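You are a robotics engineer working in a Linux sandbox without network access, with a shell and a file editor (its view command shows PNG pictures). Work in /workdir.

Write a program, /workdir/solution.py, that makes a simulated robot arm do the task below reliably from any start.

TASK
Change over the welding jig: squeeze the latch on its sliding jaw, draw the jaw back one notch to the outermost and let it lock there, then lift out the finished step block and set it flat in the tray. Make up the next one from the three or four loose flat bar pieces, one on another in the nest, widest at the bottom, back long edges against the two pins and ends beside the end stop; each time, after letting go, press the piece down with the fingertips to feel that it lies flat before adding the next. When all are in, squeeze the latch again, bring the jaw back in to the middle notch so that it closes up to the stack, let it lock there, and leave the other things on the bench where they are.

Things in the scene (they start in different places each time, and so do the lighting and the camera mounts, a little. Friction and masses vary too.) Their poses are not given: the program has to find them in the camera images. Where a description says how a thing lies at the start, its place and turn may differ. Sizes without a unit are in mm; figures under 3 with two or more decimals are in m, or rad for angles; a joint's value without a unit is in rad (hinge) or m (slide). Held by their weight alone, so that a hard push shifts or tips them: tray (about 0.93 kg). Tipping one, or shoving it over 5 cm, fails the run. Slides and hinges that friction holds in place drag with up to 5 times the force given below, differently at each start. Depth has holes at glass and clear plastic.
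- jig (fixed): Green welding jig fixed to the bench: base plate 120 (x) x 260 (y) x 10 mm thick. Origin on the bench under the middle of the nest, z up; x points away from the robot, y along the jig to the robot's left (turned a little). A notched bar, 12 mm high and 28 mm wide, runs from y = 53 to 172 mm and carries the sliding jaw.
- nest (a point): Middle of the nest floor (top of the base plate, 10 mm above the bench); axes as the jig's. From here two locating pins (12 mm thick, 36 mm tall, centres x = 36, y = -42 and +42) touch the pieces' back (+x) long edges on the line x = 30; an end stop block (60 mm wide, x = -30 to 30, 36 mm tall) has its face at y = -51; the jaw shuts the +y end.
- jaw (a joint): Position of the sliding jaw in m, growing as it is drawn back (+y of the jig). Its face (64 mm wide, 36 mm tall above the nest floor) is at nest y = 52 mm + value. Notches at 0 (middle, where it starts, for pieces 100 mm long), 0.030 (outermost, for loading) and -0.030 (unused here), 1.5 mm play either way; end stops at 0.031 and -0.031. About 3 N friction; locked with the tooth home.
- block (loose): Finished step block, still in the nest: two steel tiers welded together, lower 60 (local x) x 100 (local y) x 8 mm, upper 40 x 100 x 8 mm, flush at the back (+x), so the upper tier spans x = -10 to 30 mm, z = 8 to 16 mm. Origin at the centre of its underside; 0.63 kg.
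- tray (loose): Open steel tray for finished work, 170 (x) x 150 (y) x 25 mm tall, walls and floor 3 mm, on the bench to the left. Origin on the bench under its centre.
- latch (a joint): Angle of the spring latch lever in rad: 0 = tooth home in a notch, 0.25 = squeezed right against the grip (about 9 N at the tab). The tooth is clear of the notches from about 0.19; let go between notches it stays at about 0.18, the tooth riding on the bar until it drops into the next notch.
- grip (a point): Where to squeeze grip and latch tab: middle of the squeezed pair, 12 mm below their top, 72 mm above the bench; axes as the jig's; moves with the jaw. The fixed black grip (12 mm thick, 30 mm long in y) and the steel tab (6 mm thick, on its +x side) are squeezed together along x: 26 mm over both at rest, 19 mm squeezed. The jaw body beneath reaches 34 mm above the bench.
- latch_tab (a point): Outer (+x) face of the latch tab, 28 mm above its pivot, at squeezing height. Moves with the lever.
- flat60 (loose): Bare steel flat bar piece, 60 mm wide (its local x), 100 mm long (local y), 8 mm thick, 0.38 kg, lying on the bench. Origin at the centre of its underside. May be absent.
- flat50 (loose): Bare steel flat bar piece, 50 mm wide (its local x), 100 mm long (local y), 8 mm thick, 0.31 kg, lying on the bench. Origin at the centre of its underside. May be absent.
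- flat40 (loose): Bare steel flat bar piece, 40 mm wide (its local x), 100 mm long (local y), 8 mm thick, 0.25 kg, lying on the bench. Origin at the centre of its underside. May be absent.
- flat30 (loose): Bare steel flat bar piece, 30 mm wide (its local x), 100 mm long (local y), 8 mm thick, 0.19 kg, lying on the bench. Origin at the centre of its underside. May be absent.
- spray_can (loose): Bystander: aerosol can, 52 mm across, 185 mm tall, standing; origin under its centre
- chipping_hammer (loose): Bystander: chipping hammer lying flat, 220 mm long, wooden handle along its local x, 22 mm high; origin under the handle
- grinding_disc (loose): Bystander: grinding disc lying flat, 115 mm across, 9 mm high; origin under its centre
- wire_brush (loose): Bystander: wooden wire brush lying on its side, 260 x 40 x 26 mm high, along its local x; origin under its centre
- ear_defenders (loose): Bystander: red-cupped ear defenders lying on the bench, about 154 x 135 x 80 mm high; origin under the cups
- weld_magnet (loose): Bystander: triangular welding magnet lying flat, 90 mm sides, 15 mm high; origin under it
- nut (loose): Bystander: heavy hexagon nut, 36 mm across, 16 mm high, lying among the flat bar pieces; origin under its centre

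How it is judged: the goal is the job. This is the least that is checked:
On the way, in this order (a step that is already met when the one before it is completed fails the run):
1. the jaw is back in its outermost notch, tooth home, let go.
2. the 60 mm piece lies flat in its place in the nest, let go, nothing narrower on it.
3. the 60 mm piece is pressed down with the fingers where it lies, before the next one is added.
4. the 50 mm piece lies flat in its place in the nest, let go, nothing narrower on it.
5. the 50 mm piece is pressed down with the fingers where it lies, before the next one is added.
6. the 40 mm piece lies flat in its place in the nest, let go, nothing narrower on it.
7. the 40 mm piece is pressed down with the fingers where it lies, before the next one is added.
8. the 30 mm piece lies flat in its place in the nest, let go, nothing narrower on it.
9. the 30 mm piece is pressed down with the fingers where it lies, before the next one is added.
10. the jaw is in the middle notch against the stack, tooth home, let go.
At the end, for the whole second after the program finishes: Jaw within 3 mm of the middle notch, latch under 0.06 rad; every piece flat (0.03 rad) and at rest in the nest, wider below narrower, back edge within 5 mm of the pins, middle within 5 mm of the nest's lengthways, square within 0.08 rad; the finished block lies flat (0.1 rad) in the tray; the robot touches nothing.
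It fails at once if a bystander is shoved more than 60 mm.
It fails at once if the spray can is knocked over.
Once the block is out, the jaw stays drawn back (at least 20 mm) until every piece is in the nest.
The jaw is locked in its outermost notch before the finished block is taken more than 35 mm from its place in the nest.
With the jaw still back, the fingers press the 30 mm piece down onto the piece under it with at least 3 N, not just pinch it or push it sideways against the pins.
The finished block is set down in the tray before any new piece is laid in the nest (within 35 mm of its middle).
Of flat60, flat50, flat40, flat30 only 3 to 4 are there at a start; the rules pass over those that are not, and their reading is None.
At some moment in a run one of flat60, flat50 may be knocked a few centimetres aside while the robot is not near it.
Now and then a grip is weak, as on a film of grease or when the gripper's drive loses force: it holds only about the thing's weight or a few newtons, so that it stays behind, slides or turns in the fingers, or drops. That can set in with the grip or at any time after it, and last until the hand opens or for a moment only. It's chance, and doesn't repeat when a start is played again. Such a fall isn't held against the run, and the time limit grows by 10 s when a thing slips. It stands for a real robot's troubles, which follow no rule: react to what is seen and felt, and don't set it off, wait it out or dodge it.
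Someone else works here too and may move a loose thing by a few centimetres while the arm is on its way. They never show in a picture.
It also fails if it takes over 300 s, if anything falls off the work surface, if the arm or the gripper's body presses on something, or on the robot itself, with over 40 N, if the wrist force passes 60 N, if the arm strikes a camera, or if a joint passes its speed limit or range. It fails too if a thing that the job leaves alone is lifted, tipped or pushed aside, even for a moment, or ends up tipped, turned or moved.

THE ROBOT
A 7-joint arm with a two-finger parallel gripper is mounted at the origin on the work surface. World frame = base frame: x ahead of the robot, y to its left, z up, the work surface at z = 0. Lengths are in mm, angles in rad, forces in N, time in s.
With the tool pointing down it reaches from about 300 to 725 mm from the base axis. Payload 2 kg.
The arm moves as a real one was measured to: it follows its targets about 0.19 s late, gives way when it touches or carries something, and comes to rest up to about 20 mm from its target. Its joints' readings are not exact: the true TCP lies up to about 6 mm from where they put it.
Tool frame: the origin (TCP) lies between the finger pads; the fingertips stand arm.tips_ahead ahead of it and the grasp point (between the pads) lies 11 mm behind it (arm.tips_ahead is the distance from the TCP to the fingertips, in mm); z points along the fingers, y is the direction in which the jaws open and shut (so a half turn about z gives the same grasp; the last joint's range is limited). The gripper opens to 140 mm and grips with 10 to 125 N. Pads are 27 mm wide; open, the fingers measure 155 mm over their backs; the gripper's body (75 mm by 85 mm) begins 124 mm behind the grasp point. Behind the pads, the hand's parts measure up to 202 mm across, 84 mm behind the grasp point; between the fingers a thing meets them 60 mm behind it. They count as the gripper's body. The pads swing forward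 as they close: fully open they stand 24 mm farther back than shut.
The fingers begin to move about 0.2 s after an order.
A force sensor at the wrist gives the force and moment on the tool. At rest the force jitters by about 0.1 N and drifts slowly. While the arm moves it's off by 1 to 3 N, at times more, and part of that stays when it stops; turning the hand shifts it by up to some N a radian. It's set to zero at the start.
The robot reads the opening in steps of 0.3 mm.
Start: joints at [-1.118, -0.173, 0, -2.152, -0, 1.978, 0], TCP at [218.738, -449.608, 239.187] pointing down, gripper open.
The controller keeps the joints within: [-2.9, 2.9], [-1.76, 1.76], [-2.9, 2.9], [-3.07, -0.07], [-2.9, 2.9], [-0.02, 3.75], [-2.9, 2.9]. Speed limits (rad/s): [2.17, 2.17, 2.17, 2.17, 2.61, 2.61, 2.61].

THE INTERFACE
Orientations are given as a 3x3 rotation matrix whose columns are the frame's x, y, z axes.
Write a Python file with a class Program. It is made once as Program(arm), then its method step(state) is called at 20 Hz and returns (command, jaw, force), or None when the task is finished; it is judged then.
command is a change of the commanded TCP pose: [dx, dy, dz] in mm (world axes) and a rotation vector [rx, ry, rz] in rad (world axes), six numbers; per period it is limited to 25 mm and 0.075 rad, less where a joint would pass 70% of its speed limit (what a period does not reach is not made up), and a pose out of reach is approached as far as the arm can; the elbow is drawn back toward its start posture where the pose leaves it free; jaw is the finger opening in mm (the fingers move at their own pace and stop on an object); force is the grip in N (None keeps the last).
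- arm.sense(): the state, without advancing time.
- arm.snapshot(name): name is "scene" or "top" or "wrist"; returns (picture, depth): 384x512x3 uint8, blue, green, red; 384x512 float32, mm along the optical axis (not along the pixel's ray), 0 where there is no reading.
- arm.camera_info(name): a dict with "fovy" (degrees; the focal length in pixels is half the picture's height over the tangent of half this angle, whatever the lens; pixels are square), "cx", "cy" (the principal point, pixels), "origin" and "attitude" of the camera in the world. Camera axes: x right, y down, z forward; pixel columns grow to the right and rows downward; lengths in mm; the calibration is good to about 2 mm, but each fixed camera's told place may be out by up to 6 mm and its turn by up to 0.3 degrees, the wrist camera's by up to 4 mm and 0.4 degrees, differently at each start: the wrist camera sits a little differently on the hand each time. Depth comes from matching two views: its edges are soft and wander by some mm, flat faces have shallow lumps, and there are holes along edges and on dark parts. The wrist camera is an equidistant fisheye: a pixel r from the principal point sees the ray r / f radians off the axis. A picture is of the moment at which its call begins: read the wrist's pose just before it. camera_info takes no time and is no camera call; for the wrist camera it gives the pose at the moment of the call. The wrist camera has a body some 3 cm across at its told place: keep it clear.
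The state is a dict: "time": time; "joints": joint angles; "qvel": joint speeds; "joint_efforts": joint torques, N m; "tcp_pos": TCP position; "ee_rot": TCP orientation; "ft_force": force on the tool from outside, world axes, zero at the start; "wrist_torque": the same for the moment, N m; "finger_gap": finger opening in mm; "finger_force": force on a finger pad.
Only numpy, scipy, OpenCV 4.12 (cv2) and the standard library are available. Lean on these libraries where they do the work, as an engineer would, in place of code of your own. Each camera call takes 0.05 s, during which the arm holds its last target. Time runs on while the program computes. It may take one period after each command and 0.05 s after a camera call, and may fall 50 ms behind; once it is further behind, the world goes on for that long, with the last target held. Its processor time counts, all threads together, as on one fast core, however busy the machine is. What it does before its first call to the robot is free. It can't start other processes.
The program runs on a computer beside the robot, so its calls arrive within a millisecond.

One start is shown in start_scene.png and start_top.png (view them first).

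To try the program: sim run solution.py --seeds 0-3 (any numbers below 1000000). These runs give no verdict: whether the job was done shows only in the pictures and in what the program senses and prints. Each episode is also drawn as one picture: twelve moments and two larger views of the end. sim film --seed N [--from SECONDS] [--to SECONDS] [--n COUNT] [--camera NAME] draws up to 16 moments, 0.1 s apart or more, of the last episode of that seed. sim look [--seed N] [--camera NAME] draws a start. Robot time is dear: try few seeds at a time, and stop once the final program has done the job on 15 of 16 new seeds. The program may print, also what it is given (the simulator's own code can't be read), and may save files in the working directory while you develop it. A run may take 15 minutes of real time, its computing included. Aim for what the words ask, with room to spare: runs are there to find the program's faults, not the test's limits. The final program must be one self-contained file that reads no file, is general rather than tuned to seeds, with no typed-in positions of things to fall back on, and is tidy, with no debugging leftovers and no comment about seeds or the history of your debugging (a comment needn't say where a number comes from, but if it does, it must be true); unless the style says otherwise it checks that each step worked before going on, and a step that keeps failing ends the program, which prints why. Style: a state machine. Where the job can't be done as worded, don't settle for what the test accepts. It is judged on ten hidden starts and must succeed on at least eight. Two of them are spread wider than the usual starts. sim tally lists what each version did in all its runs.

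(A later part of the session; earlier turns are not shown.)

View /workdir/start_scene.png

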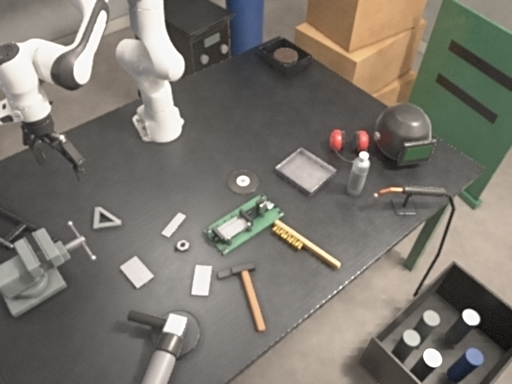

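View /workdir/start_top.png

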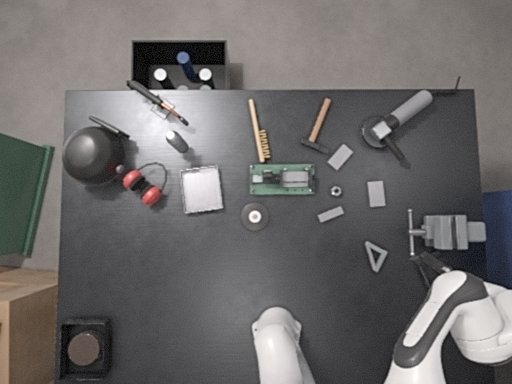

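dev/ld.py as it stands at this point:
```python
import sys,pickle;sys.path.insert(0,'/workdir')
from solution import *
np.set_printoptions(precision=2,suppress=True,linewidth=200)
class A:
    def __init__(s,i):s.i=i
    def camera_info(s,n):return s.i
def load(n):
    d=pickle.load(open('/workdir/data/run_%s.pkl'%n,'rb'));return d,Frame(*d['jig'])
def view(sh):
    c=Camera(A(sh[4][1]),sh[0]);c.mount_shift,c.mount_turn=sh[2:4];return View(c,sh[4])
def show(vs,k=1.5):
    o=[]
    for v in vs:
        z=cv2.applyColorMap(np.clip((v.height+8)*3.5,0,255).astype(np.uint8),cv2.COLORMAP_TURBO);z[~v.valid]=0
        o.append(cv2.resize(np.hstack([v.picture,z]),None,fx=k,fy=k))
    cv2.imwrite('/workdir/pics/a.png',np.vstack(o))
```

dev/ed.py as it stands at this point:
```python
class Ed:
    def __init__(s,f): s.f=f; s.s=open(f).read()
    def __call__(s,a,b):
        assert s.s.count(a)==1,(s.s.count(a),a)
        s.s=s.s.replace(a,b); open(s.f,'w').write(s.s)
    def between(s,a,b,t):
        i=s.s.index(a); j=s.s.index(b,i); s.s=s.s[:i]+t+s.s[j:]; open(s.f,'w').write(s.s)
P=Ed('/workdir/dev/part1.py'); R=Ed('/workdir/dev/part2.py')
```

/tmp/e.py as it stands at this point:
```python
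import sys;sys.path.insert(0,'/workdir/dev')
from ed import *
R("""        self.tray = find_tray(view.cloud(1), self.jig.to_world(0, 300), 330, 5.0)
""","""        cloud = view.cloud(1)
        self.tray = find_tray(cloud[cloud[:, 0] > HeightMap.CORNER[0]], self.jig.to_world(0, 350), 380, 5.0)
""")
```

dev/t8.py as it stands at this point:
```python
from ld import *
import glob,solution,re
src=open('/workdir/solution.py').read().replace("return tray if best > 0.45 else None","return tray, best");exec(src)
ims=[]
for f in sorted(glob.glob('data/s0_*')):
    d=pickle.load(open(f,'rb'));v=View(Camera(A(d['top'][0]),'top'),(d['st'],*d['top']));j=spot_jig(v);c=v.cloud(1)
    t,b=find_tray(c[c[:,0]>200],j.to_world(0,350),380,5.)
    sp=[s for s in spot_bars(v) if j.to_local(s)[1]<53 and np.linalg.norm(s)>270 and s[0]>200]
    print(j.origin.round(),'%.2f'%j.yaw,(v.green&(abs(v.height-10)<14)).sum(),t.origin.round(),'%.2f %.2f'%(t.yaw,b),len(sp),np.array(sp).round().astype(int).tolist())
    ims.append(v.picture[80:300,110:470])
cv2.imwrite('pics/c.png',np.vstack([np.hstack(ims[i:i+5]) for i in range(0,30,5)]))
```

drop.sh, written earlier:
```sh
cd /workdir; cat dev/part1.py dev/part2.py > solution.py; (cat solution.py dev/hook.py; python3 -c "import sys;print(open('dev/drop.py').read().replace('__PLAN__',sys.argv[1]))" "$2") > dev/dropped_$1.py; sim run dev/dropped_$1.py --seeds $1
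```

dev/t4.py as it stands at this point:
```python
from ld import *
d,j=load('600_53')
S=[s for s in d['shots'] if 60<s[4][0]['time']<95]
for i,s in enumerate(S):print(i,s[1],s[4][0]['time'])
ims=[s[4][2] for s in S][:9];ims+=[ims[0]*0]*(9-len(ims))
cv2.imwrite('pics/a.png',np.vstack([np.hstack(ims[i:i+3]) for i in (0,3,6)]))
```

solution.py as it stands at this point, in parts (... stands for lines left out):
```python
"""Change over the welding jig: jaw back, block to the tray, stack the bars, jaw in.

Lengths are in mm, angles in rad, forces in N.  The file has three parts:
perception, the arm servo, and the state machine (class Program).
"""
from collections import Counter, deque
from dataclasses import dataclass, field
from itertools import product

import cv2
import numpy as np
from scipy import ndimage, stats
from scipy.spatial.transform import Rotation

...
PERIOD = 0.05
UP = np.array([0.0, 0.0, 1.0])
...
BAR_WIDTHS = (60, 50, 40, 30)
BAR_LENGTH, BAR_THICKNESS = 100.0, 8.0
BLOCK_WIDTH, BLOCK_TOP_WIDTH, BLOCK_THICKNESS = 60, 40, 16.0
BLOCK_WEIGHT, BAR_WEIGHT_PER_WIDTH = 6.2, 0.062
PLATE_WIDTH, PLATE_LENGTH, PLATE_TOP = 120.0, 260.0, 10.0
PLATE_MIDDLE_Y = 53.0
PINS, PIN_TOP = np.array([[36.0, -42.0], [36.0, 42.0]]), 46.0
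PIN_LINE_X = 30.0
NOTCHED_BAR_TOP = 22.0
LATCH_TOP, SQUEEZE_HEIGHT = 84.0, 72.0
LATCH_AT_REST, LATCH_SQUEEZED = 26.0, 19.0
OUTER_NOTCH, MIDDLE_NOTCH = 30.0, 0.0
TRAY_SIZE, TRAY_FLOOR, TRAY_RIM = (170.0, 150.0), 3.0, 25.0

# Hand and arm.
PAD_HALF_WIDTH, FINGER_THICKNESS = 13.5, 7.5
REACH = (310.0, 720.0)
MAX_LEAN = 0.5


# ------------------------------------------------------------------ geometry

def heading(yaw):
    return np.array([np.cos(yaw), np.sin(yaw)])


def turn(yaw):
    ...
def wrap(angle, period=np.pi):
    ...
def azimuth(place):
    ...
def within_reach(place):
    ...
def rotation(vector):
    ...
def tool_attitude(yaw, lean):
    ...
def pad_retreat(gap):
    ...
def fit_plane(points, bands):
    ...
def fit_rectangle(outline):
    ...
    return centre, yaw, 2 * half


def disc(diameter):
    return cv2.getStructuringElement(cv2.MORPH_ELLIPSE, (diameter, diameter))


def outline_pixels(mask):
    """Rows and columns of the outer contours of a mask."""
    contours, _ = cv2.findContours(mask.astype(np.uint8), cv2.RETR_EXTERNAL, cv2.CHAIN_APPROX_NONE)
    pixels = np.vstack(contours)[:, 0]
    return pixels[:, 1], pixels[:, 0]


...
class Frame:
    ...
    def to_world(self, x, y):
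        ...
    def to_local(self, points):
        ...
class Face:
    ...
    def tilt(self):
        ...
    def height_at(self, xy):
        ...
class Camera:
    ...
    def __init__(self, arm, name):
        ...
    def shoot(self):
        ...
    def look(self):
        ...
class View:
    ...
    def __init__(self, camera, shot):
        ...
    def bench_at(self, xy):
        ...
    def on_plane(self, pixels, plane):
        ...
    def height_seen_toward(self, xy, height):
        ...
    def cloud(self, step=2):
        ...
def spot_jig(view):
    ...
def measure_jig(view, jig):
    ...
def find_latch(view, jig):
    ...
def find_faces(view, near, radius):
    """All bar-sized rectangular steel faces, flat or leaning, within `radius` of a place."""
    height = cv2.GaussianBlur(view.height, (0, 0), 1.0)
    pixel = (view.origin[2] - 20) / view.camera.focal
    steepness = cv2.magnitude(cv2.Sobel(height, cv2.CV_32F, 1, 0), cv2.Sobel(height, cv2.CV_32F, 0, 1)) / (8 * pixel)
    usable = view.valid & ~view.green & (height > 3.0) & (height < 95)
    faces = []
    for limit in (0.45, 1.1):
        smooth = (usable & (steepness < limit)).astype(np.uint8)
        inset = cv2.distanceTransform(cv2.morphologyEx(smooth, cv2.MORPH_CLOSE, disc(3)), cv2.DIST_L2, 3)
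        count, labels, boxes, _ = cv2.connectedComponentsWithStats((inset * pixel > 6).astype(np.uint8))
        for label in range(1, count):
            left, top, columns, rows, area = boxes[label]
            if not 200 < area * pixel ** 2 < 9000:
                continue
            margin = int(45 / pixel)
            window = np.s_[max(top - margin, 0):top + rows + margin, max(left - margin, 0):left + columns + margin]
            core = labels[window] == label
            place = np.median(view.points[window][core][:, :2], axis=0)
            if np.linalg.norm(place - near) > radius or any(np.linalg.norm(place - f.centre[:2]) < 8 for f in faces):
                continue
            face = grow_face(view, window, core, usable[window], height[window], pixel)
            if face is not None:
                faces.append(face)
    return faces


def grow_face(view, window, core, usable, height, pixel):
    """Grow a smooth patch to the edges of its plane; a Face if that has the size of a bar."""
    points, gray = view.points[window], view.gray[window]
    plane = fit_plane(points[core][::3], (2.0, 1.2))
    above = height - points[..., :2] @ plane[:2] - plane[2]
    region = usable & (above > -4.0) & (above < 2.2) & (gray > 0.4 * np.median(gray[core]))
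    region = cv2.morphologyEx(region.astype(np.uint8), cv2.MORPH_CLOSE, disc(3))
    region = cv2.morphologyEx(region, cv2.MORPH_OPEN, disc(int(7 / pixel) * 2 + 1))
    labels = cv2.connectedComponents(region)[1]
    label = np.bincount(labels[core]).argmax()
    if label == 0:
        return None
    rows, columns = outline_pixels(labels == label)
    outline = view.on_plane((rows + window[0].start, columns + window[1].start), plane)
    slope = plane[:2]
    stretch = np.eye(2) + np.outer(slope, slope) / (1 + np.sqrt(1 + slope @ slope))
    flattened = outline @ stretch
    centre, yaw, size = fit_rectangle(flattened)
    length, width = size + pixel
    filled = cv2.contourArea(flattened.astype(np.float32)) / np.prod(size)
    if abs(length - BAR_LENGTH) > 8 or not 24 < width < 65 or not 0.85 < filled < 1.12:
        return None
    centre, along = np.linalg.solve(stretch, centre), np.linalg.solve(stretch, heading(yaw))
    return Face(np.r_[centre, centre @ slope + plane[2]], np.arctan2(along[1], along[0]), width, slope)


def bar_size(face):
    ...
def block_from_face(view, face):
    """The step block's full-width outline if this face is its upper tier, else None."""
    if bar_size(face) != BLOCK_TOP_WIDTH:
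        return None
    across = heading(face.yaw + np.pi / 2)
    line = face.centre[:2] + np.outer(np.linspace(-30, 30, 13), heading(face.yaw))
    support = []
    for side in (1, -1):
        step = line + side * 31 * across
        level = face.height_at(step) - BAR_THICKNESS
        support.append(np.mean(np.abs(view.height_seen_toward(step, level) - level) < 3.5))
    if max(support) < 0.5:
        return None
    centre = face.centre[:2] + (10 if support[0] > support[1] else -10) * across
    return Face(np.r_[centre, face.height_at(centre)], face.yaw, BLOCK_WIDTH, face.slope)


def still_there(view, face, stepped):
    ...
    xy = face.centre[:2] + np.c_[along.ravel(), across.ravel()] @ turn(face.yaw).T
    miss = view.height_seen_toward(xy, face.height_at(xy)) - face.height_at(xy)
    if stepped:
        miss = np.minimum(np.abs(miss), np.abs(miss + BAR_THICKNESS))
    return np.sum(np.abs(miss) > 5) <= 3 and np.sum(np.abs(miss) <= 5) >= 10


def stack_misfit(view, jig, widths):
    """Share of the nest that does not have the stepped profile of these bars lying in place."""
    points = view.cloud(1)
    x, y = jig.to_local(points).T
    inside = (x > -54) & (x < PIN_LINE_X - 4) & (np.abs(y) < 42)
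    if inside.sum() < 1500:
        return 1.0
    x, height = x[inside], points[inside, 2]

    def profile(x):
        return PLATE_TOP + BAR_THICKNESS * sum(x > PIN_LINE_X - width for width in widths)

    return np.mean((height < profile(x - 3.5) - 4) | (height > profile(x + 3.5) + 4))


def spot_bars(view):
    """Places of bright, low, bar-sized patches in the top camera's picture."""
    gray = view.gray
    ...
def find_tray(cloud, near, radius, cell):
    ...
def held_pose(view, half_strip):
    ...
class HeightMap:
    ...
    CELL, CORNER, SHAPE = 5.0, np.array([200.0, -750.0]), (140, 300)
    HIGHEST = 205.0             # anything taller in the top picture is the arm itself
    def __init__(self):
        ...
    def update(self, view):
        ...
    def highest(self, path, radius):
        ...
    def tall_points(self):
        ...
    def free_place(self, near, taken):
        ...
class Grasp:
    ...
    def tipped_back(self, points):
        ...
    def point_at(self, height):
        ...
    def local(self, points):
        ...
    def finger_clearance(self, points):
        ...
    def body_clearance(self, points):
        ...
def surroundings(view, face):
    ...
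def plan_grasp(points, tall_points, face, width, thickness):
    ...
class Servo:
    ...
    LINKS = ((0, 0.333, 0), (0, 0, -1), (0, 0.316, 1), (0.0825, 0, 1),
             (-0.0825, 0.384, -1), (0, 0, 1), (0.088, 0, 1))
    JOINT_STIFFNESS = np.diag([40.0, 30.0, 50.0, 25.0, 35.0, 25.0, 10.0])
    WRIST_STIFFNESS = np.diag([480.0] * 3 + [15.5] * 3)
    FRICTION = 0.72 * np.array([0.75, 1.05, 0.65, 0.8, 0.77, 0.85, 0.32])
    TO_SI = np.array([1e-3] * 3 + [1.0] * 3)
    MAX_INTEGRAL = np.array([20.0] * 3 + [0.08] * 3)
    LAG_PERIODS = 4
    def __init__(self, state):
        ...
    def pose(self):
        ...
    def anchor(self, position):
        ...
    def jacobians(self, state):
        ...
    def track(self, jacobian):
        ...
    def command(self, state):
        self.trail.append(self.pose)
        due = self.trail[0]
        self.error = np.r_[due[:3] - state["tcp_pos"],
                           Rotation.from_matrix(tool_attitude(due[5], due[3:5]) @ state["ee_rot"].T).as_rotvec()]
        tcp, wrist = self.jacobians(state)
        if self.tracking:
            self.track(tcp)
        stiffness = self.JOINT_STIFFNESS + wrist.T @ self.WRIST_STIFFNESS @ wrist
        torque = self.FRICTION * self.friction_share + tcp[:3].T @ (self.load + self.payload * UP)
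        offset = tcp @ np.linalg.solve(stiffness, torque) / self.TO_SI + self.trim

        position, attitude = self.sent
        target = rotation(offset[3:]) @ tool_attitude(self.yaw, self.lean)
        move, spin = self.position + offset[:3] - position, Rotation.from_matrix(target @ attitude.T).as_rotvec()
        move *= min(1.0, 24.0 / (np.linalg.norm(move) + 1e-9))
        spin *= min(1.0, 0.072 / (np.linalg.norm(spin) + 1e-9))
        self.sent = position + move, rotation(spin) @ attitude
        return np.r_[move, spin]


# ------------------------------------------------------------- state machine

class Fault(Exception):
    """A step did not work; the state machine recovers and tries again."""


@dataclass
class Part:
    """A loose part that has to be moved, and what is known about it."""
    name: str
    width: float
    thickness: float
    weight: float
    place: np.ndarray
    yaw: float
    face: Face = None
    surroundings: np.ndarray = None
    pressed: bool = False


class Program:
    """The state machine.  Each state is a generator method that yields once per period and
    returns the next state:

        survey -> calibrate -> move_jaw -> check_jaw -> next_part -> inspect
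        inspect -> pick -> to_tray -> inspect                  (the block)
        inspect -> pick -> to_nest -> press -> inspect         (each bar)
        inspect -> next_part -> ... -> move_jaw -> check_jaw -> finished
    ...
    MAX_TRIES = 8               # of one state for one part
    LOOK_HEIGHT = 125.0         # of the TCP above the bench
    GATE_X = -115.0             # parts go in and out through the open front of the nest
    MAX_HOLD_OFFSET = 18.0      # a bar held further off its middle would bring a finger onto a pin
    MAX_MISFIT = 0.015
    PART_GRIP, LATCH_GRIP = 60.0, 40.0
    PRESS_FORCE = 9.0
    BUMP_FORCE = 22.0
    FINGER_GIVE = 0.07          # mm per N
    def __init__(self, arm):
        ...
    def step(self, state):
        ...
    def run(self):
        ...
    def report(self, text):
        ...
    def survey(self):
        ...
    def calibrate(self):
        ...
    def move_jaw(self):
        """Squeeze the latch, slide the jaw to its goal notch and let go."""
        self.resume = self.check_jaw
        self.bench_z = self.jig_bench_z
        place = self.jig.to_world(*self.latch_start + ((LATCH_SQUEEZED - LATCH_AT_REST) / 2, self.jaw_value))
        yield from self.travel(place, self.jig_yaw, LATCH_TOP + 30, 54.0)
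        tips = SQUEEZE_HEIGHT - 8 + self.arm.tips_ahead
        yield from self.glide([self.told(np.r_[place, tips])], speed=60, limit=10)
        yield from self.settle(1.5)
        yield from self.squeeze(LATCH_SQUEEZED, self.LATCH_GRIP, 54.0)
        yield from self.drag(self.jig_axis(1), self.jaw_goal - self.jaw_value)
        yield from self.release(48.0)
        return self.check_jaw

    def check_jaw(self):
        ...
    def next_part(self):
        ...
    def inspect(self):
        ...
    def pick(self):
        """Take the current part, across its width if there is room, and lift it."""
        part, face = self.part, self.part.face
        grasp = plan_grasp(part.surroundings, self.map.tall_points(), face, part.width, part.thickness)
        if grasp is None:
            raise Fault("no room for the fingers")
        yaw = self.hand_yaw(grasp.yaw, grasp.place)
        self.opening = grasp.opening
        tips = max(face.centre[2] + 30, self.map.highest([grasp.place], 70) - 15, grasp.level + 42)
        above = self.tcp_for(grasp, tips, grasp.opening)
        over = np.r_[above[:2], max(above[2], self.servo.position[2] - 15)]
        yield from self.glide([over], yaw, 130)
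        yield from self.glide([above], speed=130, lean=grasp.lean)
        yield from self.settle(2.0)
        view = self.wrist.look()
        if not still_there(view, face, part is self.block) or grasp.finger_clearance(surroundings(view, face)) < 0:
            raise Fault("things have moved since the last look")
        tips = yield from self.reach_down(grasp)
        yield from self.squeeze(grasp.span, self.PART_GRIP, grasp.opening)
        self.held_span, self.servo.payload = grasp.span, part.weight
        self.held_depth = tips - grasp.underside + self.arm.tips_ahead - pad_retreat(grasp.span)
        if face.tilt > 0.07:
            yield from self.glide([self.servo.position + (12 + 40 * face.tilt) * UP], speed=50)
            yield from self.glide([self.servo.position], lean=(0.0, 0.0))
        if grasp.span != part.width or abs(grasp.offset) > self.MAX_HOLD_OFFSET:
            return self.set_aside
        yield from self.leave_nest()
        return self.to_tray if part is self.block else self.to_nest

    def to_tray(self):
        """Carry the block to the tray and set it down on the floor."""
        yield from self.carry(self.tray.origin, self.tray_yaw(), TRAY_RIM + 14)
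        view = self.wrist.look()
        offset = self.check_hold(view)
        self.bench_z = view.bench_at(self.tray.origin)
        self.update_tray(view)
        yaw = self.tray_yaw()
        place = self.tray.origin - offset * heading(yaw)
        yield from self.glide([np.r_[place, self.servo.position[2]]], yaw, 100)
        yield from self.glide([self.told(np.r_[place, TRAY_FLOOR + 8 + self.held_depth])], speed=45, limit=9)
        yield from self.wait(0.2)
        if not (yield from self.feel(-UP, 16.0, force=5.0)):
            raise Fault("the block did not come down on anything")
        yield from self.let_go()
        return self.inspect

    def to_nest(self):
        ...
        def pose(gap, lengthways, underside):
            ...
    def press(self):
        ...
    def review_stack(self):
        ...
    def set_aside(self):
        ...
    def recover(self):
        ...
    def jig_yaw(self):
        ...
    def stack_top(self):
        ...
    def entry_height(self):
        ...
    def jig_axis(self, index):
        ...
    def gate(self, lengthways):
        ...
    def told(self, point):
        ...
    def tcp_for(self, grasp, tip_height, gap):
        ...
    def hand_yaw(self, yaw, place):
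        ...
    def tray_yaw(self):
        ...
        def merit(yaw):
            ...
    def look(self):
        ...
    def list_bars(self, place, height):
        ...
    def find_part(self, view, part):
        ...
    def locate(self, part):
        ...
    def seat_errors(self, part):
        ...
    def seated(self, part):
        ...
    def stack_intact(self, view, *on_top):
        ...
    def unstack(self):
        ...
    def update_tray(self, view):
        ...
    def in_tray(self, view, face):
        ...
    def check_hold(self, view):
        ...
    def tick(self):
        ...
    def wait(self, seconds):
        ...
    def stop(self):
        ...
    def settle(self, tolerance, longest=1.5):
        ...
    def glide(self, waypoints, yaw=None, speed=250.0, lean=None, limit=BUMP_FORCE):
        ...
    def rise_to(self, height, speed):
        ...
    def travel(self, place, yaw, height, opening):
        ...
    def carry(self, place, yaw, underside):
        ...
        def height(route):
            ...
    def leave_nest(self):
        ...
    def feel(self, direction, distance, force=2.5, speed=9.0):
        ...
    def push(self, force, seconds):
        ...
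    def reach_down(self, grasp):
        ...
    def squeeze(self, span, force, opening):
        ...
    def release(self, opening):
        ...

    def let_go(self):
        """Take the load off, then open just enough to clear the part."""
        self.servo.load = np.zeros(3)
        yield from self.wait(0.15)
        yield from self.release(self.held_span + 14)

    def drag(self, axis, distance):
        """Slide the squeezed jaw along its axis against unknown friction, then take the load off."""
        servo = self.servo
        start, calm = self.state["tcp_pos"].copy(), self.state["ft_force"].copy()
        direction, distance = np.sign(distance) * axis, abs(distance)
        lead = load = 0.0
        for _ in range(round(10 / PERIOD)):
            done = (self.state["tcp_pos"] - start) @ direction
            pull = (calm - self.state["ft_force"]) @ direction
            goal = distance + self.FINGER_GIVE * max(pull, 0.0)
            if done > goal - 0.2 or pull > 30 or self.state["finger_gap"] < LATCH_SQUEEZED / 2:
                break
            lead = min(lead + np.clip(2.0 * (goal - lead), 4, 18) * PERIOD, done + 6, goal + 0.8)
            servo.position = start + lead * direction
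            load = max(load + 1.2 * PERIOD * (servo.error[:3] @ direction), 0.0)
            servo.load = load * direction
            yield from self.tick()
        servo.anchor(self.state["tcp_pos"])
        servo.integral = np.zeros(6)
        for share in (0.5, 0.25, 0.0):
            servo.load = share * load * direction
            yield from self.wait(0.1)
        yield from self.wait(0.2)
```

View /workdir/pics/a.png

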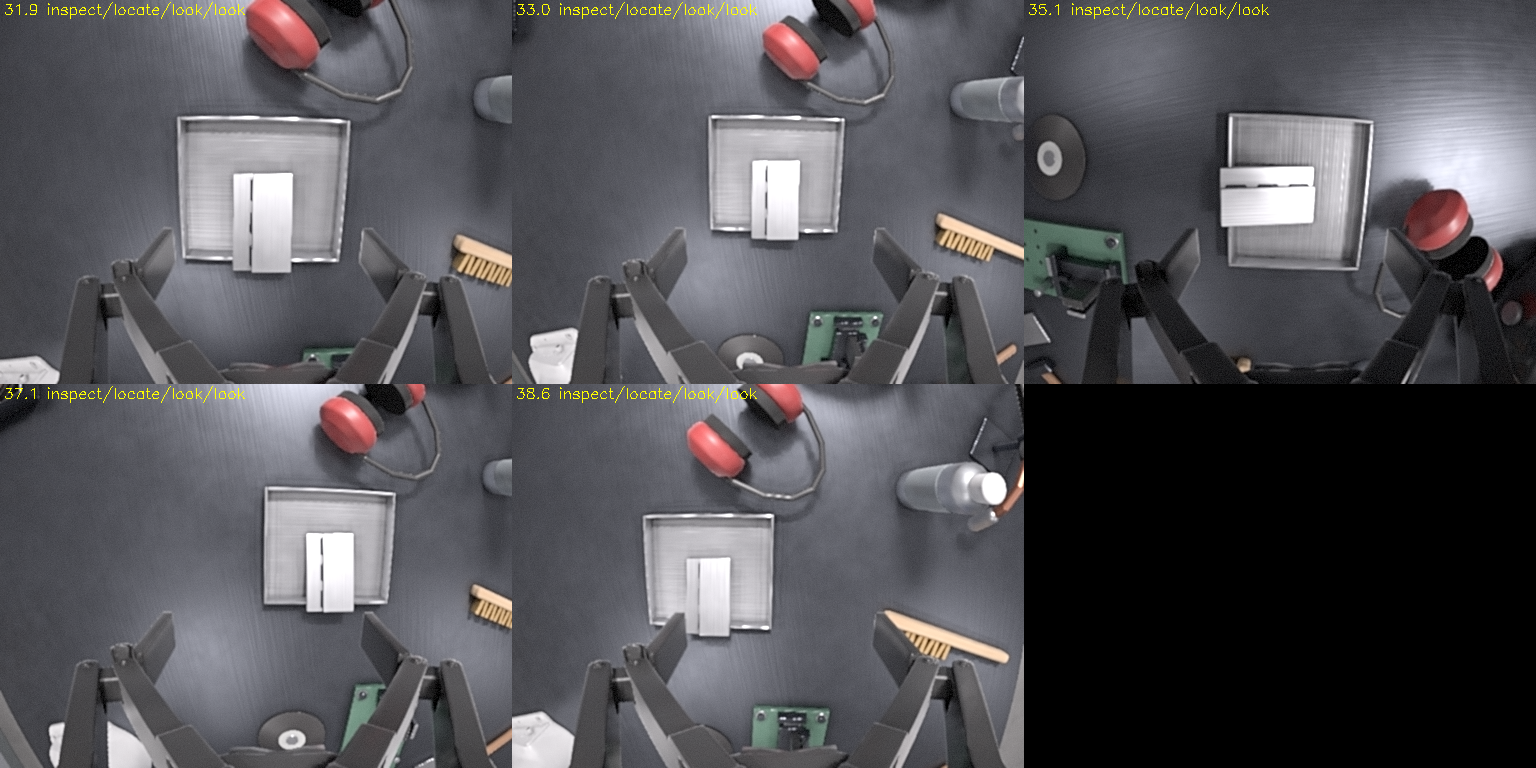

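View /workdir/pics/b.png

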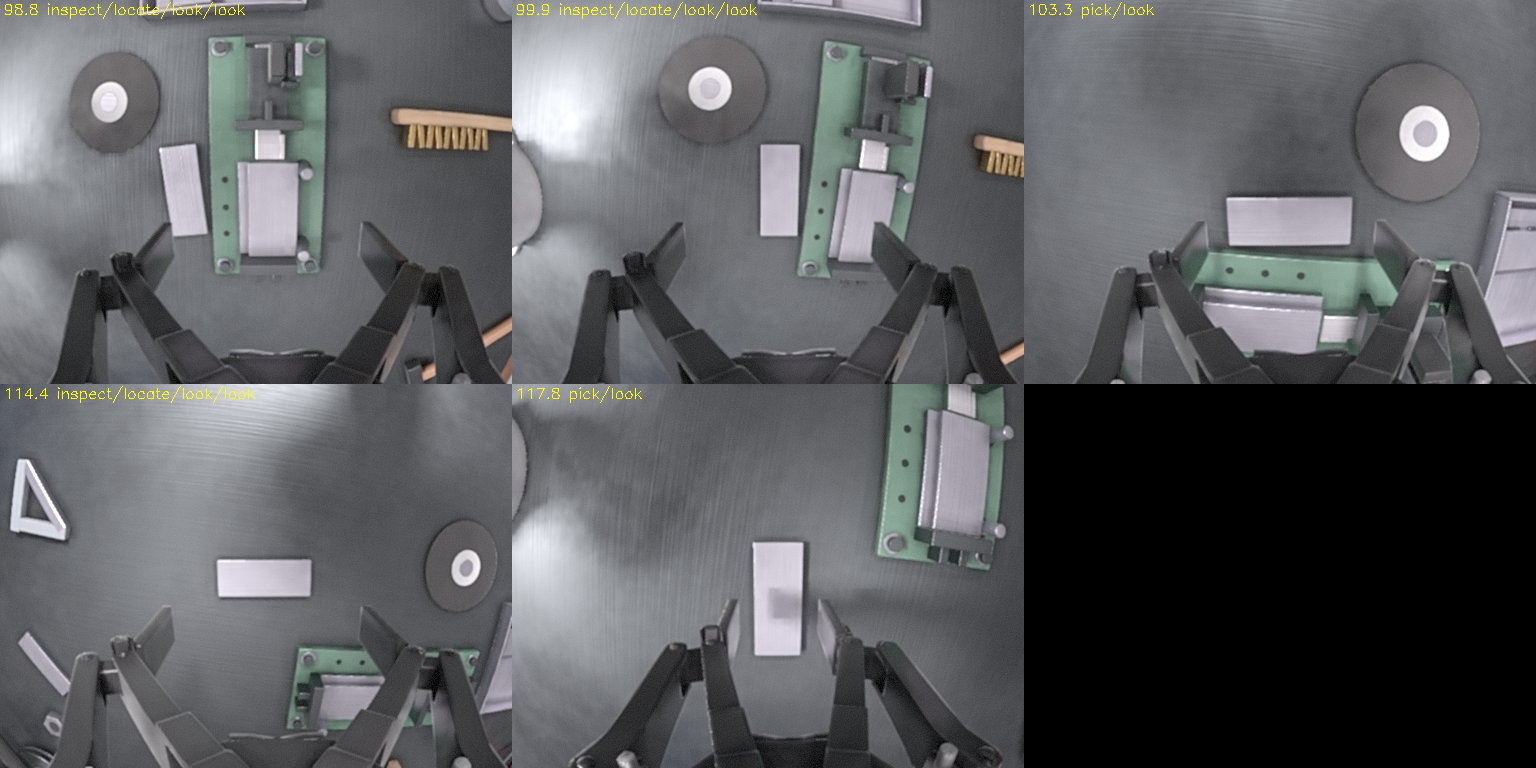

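```bash
cd /workdir; cat > dev/t9.py <<'E'
from ld import *
src=open('/workdir/solution.py').read().replace("    if abs(length - BAR_LENGTH) > 8 or","    print('  cand',centre,length,width,filled,slope,core.sum())\n    if abs(length - BAR_LENGTH) > 8 or").replace("    if max(support) < 0.5:","    print(support)\n    if max(support) < 0.5:");exec(src)
d,j=load(sys.argv[1]);S=[s for s in d['shots'] if float(sys.argv[2])<s[4][0]['time']<float(sys.argv[3])];o=[]
for s in S[:3]:
    v=view(s);fs=find_faces(v,v.tcp[:2],100);print(fs,[block_from_face(v,f) for f in fs])
    h=cv2.GaussianBlur(v.height,(0,0),1.);px=(v.origin[2]-20)/v.camera.focal
    st=cv2.magnitude(cv2.Sobel(h,5,1,0),cv2.Sobel(h,5,0,1))/8/px
    o.append(np.vstack([cv2.resize(cv2.applyColorMap(np.clip(x,0,255).astype('u1'),cv2.COLORMAP_TURBO)[100:300,160:360],None,fx=3,fy=3,interpolation=0) for x in (h*5+10,st*170)]))
cv2.imwrite('pics/a.png',np.hstack(o))
E
python3 dev/t9.py 470_-92 30 40
```

View /workdir/pics/a.png

```text
  cand [435.75 292.85] 75.06990046454132 39.141251425134335 0.984656279177654 [-0.04 -0.26] 1297
  cand [435.62 292.79] 75.06723534228136 39.15423779289607 0.9846228617647471 [-0.04 -0.26] 1434
[] []
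  cand [433.83 277.85] 46.04400070549387 36.82878350032462 0.9825473162311147 [-0.05 -0.24] 414
  cand [436.67 266.22] 46.04179109981075 21.999819148860574 0.9616752677222279 [ 0.21 -0.32] 741
[] []
  cand [433.64 278.01] 47.48779510765884 38.301175042904525 0.9791028316402369 [-0.04 -0.25] 547
  cand [433.74 277.72] 47.49424928122261 38.33454681176979 0.9789488617381533 [-0.05 -0.24] 677
[] []
```

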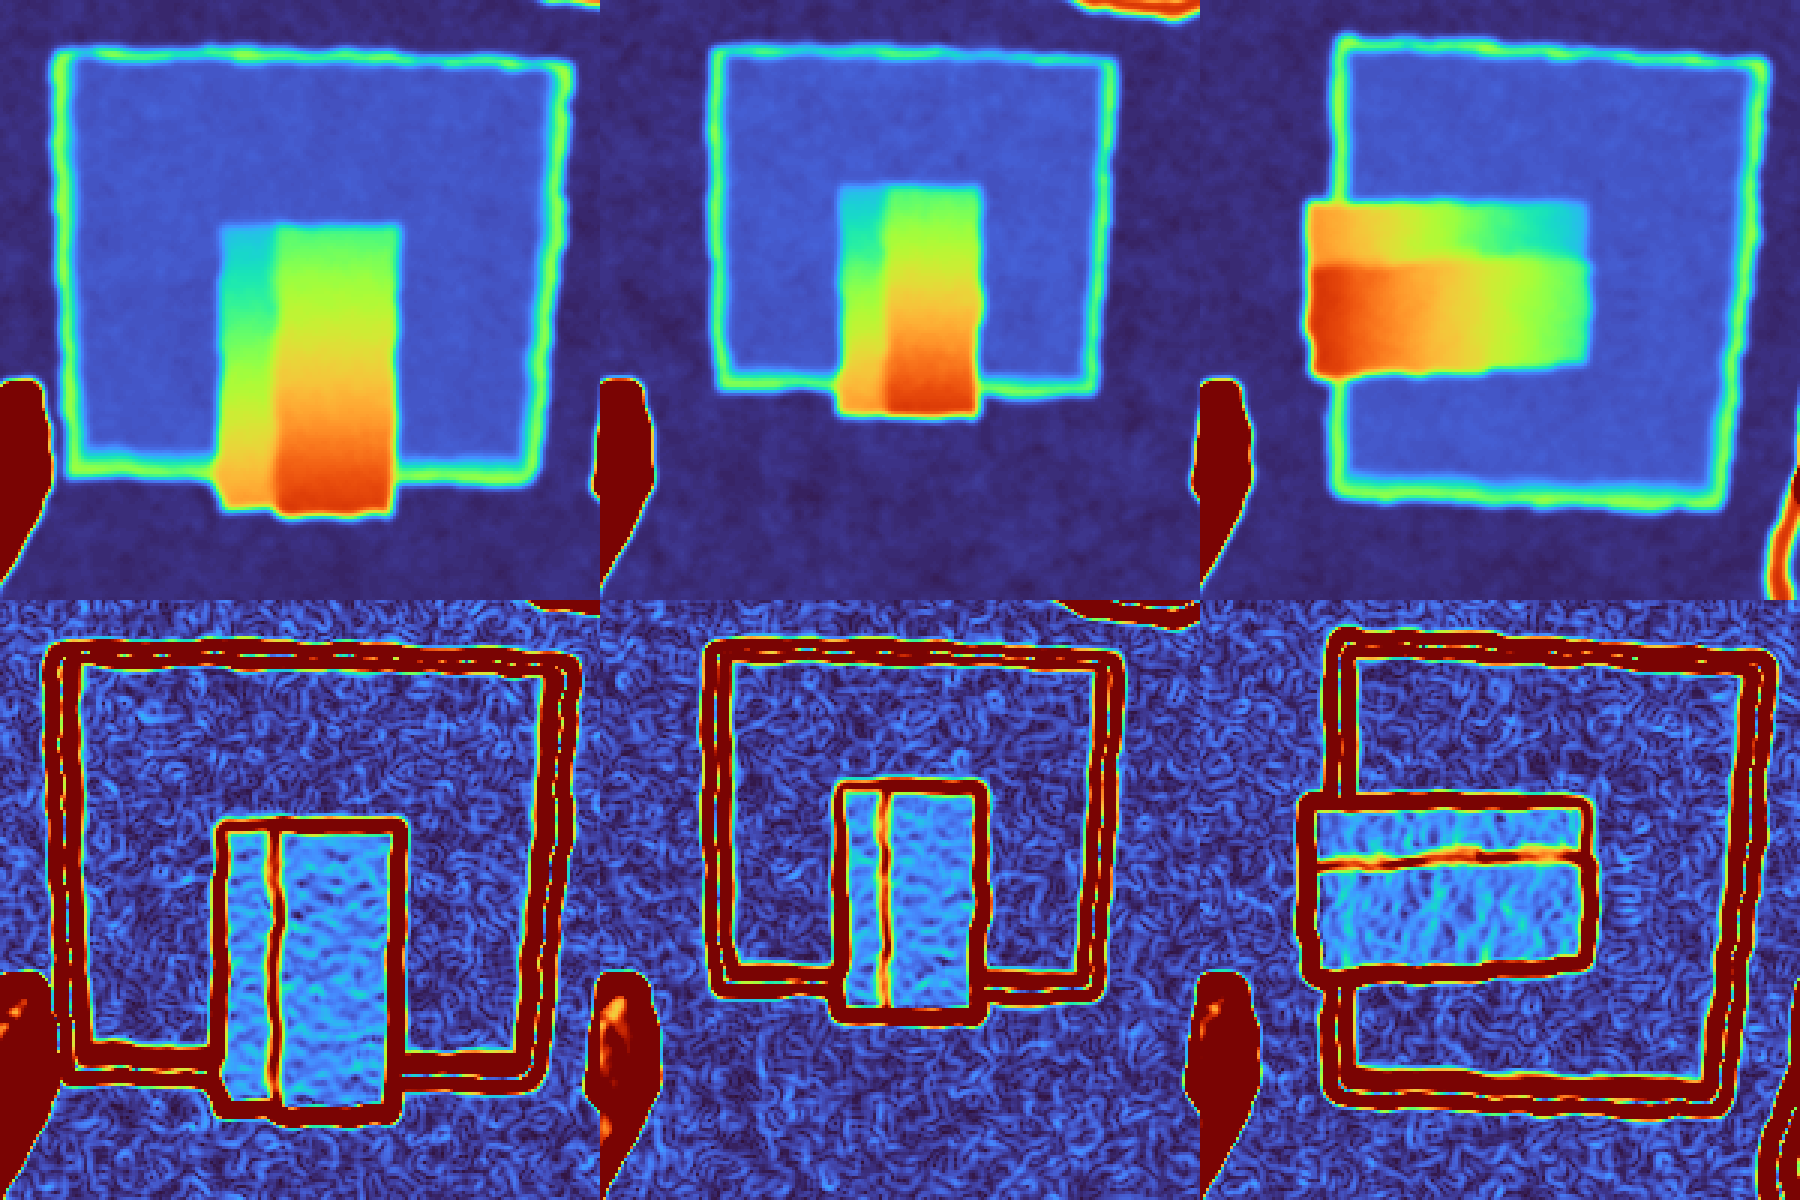

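```bash
cd /workdir; cat > /tmp/e.py <<'E'
import sys;sys.path.insert(0,'/workdir/dev')
from ed import *
P("self.green = tint > np.median(tint[::4, ::4]) + 0.055","self.green = tint > max(np.median(tint[::4, ::4]) + 0.055, 0.025)")
P("usable = view.valid & ~view.green & (height > 3.0) & (height < 95)","usable = view.valid & ~(view.green & (height < PLATE_TOP + 4)) & (height > 3.0) & (height < 95)")
E
python3 /tmp/e.py; cat dev/part1.py dev/part2.py > solution.py; python3 dev/t9.py 470_-92 30 40 | grep -v cand; python3 dev/t8.py | awk '{print $3,$4,$5}' | tr '\n' ';'
cat > dev/t10.py <<'E'
from ld import *
import glob
for f in [x[9:-4] for x in sorted(glob.glob('data/run_*'))]:
    d,j=load(f);s=[s for s in d['shots'] if s[1]=='calibrate'][1];v=view(s)
    b,g,r=cv2.split(cv2.GaussianBlur(v.picture,(3,3),0).astype('f4'));t=(g-np.maximum(b,r))/(v.gray+20);l=j.to_local(v.points)
    m=v.valid&(abs(v.height-10)<1.5)&(abs(l-(0,53))<(55,125)).all(2)
    print(f,'%.3f'%np.median(t),np.percentile(t[m],[3,10,50]),np.percentile(t[v.valid&(abs(v.height-26)<1)&(abs(l)<45).all(2)],[50,99]))
E
python3 dev/t10.py
bash dev/drop.sh 2 "[(-1,'max(abs(tx)-85,abs(ty)-75)<45'),(0,'w==\"to_nest/carry/glide\"'),(1,'w==\"to_nest/glide\" and x>-42'),(3,'w==\"to_nest/glide\" and x>-50')]"
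```

```text
[np.float64(1.0), np.float64(0.0)]
[Face(centre=array([435.57, 291.21,  30.47]), yaw=np.float64(1.4032150779431898), width=np.float64(39.365161519498464), slope=array([-0.04, -0.25]))] [Face(centre=array([425.71, 292.88,  30.45]), yaw=np.float64(1.4032150779431898), width=60, slope=array([-0.04, -0.25]))]
[np.float64(1.0), np.float64(0.0)]
[Face(centre=array([436.12, 290.93,  30.52]), yaw=np.float64(1.3962718513451313), width=np.float64(38.488002589694524), slope=array([-0.05, -0.25]))] [Face(centre=array([426.27, 292.67,  30.59]), yaw=np.float64(1.3962718513451313), width=60, slope=array([-0.05, -0.25]))]
[np.float64(1.0), np.float64(0.0)]
[Face(centre=array([435.85, 291.81,  30.35]), yaw=np.float64(1.4085893238542724), width=np.float64(39.33932530801441), slope=array([-0.04, -0.25]))] [Face(centre=array([425.98, 293.43,  30.37]), yaw=np.float64(1.4085893238542724), width=60, slope=array([-0.04, -0.25]))]
-0.02 1072 [503.;0.02 962 [376.;-0.02 1146 [488.;-0.04 1195 [497.;-0.01 1044 [344.;-0.06 1168 [528.;-0.02 947 [359.;0.09 1006 [521.;-0.13 1235 [341.;-0.06 1103 [445.;-0.00 1066 [517.;-0.07 1109 [394.;-0.05 1122 [319.;0.03 1063 [383.;-0.18 966 [364.;-0.19 806 [385.;-0.01 1202 [455.;0.06 1056 [417.;0.09 979 [400.;0.06 892 [388.;-0.12 926 [404.;0.07 1028 [502.;-0.02 995 [398.;0.07 1273 [488.;-0.09 994 [377.;0.07 963 [510.;0.02 900 [519.;-0.17 1150 [535.;-0.07 878 [459.;-0.21 1157 [381.;466_50 -0.029 [0.03 0.06 0.08] [-0.06 -0.04]
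470_-92 -0.063 [0.04 0.06 0.09] [-0.02 -0.01]
522_123 -0.037 [0.03 0.06 0.08] [-0.04 -0.03]
579_99 -0.039 [0.05 0.08 0.1 ] [-0.04 -0.03]
597_26 -0.053 [0.03 0.05 0.07] [-0.02 -0.01]
600_53 -0.037 [0.04 0.06 0.09] [-0.02 -0.01]
651_-95 -0.057 [0.03 0.06 0.08] [-0.04 -0.03]
659_78 -0.047 [0.04 0.07 0.08] [-0.01  0.  ]
seed 2: stopped at 223.70 s: the program stopped with an error, or used up its computing time (223.7 s, 0.05 s of it while the program computed)
  peaks (forces smoothed over 0.04 s; joint_speed as a share of its limit): {'wrist_N': 23.17, 'joint_speed': 0.51}; upsets: ['flat60 was moved 19 mm at 3.6 s', 'flat50 knocked at 58.8 s']
  printed:
    Traceback (most recent call last):
      File "/workdir/dev/dropped_2.py", line 1408, in step
        r=_Q.step(s,st)
      File "/workdir/dev/dropped_2.py", line 1401, in step
        _pk.dump(dict(log=s._log,shots=s._shots,jig=(s.jig.origin,s.jig.yaw)),open(name,'wb')); print(name,s.wrist.mount_shift.round(1),s.wrist.mount_turn.round(4))
        ~~~~~~~~^^^^^^^^^^^^^^^^^^^^^^^^^^^^^^^^^^^^^^^^^^^^^^^^^^^^^^^^^^^^^^^^^^^^^^^^^^^^^^
    OSError: [Errno 27] File too large
    [  2.1 s] bars found: [60, 50, 40, 30]
    [ 18.0 s] jaw at 30.2 mm, latch home
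       DROP 29.6 max(abs(tx)-85,abs(ty)-75)<45
    [ 30.1 s] block, to_tray: the part slipped in the fingers
    [ 45.8 s] the block lies flat in the tray
       DROP 55.8 w=="to_nest/carry/glide"
    [ 56.4 s] flat60, to_nest: the part slipped in the fingers
    [ 80.2 s] flat60 pressed with 10.6 N, -0.6 mm from its flat height
    [ 81.7 s] flat60 is in: -0.7 mm from the pins, -1.0 mm along, 0.013 rad askew
       DROP 94.5 w=="to_nest/glide" and x>-42
    [ 95.0 s] flat50, to_nest: the part slipped in the fingers
    [117.7 s] flat50 pressed with 10.8 N, -0.6 mm from its flat height
    [119.0 s] flat50 is in: -0.2 mm from the pins, -1.7 mm along, 0.010 rad askew
    [142.4 s] flat40 pressed with 10.3 N, -0.6 mm from its flat height
    [143.8 s] flat40 is in: -0.1 mm from the pins, -1.5 mm along, 0.003 rad askew
       DROP 157.6 w=="to_nest/glide" and x>-50
    [158.2 s] flat30, to_nest: the part slipped in the fingers
    [168.9 s] flat30, inspect: the part cannot be found
    [210.4 s] flat30 pressed with 10.4 N, -0.5 mm from its flat height
    [212.0 s] flat30 is in: -0.2 mm from the pins, -1.9 mm along, -0.001 rad askew
    [223.7 s] jaw at -0.1 mm, latch home
    [223.7 s] done
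seed 2 drawn, picture: /workdir/pics/film_54_2.png
1 run
```

```bash
cd /workdir; sed -i 's/shots=s._shots,/shots=s._shots[-70:],/' dev/hook.py; sim film --seed 2 --from 157 --to 196 --n 16 --camera wrist
```

```text
picture: /workdir/pics/part_2_2.png
```

View /workdir/pics/part_2_2.png

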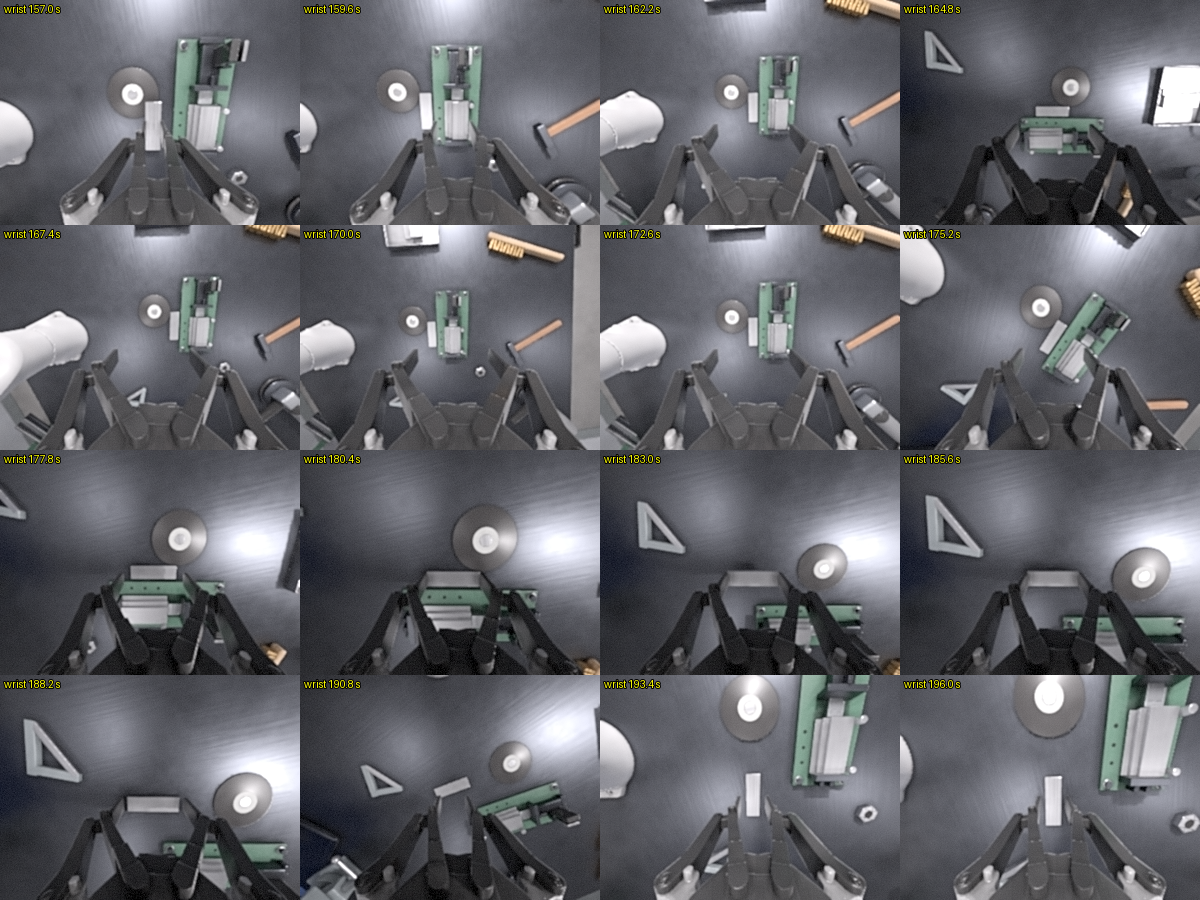

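```bash
cd /workdir; cat > /tmp/e.py <<'E'
import sys;sys.path.insert(0,'/workdir/dev')
from ed import *
P.between("    height = cv2.GaussianBlur(view.height, (0, 0), 1.0)","        inset =",'''    height = cv2.GaussianBlur(view.height, (0, 0), 1.0)
    pixel = (view.origin[2] - 20) / view.camera.focal
    steepness = gradient(height) / pixel
    even_shade = gradient(np.log(view.gray + 10)) < 0.07
    usable = view.valid & ~(view.green & (height < PLATE_TOP + 4)) & (height > 3.0) & (height < 95)
    faces = []
    # Flat faces, then leaning ones, then ones that only their brightness sets apart from a neighbour.
    for smooth, darkest in ((steepness < 0.45, 0.4), (steepness < 1.1, 0.4), ((steepness < 1.3) & even_shade, 0.75)):
        smooth = (usable & smooth).astype(np.uint8)
''')
P("face = grow_face(view, window, core, usable[window], height[window], pixel)","""bright = view.gray[window] > darkest * np.median(view.gray[window][core])
            face = grow_face(view, window, core, usable[window] & bright, height[window], pixel)""")
P("points, gray = view.points[window], view.gray[window]","points = view.points[window]")
P(" & (gray > 0.4 * np.median(gray[core]))","")
P("def outline_pixels(",'''def gradient(image):
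    """Size of the change per pixel."""
    return cv2.magnitude(cv2.Sobel(image, cv2.CV_32F, 1, 0), cv2.Sobel(image, cv2.CV_32F, 0, 1)) / 8


def outline_pixels(''')
P.s+='''

def plan_slide(points, tall_points, face, width, thickness):
    """A free way to slide a hemmed-in part to where it can be grasped, as a unit vector, or None."""
    blocking = points[points[:, 2] > face.centre[2] - thickness + 3.5]
    best, chosen = np.inf, None
    for angle in face.yaw + np.arange(8) * np.pi / 4:
        way = np.r_[heading(angle), 0.0]
        swept = [Frame((face.centre + share * SLIDE * way)[:2], face.yaw).to_local(blocking) for share in (0.5, 1.2)]
        if sum((np.abs(local) < (BAR_LENGTH / 2, width / 2)).all(axis=1).sum() for local in swept) > 5:
            continue
        grasp = plan_grasp(points, tall_points, replace(face, centre=face.centre + SLIDE * way), width, thickness)
        if grasp is not None and grasp.span + abs(grasp.offset) < best:
            best, chosen = grasp.span + abs(grasp.offset), way
    return chosen
'''
P("dataclass, field\n","dataclass, field, replace\n")
P("MAX_LEAN = 0.5\n","MAX_LEAN = 0.5\nSLIDE = 22.0\n")
R('''            raise Fault("no room for the fingers")
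''','''            return self.slide
''')
R("    def to_tray(self):",'''    def slide(self):
        """Pull a part that leaves the fingers no room into the open, by pressing on its top."""
        part, face = self.part, self.part.face
        way = plan_slide(part.surroundings, self.map.tall_points(), face, part.width, part.thickness)
        if way is None:
            raise Fault("no room for the fingers and no free way to slide the part")
        self.opening = 0.0
        yield from self.wait(0.7)
        top = self.told(face.centre + self.arm.tips_ahead * UP)
        yield from self.glide([np.r_[top[:2], self.servo.position[2] - 15], top + 9 * UP], speed=70, limit=10)
        yield from self.settle(2.0)
        if not (yield from self.feel(-UP, 15.0)):
            raise Fault("the fingertips found no part to slide")
        yield from self.drag(SLIDE * way, -1.5 * self.PRESS_FORCE * UP)
        yield from self.glide([self.servo.position + 20 * UP], speed=60)
        return self.inspect

    def to_tray(self):''')
R("self.drag(self.jig_axis(1), self.jaw_goal - self.jaw_value)","self.drag((self.jaw_goal - self.jaw_value) * self.jig_axis(1))")
R('''    def drag(self, axis, distance):
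        """Slide the squeezed jaw along its axis against unknown friction, then take the load off."""''','''    def drag(self, shift, bearing=(0.0, 0.0, 0.0)):
        """Move by `shift` against unknown friction, pressing with `bearing`, then take the load off."""''')
R("        direction, distance = np.sign(distance) * axis, abs(distance)\n","        distance = np.linalg.norm(shift)\n        direction = shift / max(distance, 1e-6)\n")
R(''' or self.state["finger_gap"] < LATCH_SQUEEZED / 2:''',":")
R("servo.load = load * direction\n","servo.load = load * direction + bearing\n")
R("        inspect -> next_part -> ...","        pick -> set_aside or slide -> inspect                  (a part that lies awkwardly)\n        inspect -> next_part -> ...")
E
python3 /tmp/e.py; cat dev/part1.py dev/part2.py > solution.py; rm data/run_470_-92.pkl
cat > dev/t11.py <<'E'
from ld import *
import glob,itertools
src=open('/workdir/solution.py').read().replace("def stack_misfit(view, jig, widths)","def stack_misfit(view, jig, widths,M=3.5)").replace("profile(x - 3.5)","profile(x - M)").replace("profile(x + 3.5)","profile(x + M)");exec(src)
combos=[c for k in range(5) for c in itertools.combinations(BAR_WIDTHS,k)];out=[]
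for f in [x[9:-4] for x in sorted(glob.glob('data/run_*'))]:
    d,j=load(f)
    for s in d['shots']:
        if s[0]=='top':continue
        v=view(s);l=j.to_local(v.tcp)
        if s[1].startswith(('to_nest','check_jaw')) or (np.abs(l).max()<35 and not s[1].startswith(('pick','cal'))):
            m,c=min((stack_misfit(v,j,c),c) for c in combos)
            if m<.01 and c: out.append([stack_misfit(v,j,c,M) for M in (2.5,2,1.5)]+[stack_misfit(v,Frame(j.to_world(dx,0),j.yaw),c,2)/len(c) for dx in (3,4)])
print(len(out));print(np.percentile(out,[0,10,50,90,100],axis=0)*100)
E
python3 dev/t11.py
```

```text
76
[[0.   0.   0.   0.12 1.05]
 [0.   0.   0.   0.48 1.58]
 [0.   0.   0.   1.63 3.02]
 [0.   0.02 0.16 2.73 4.34]
 [0.11 0.29 1.03 3.51 4.87]]
```

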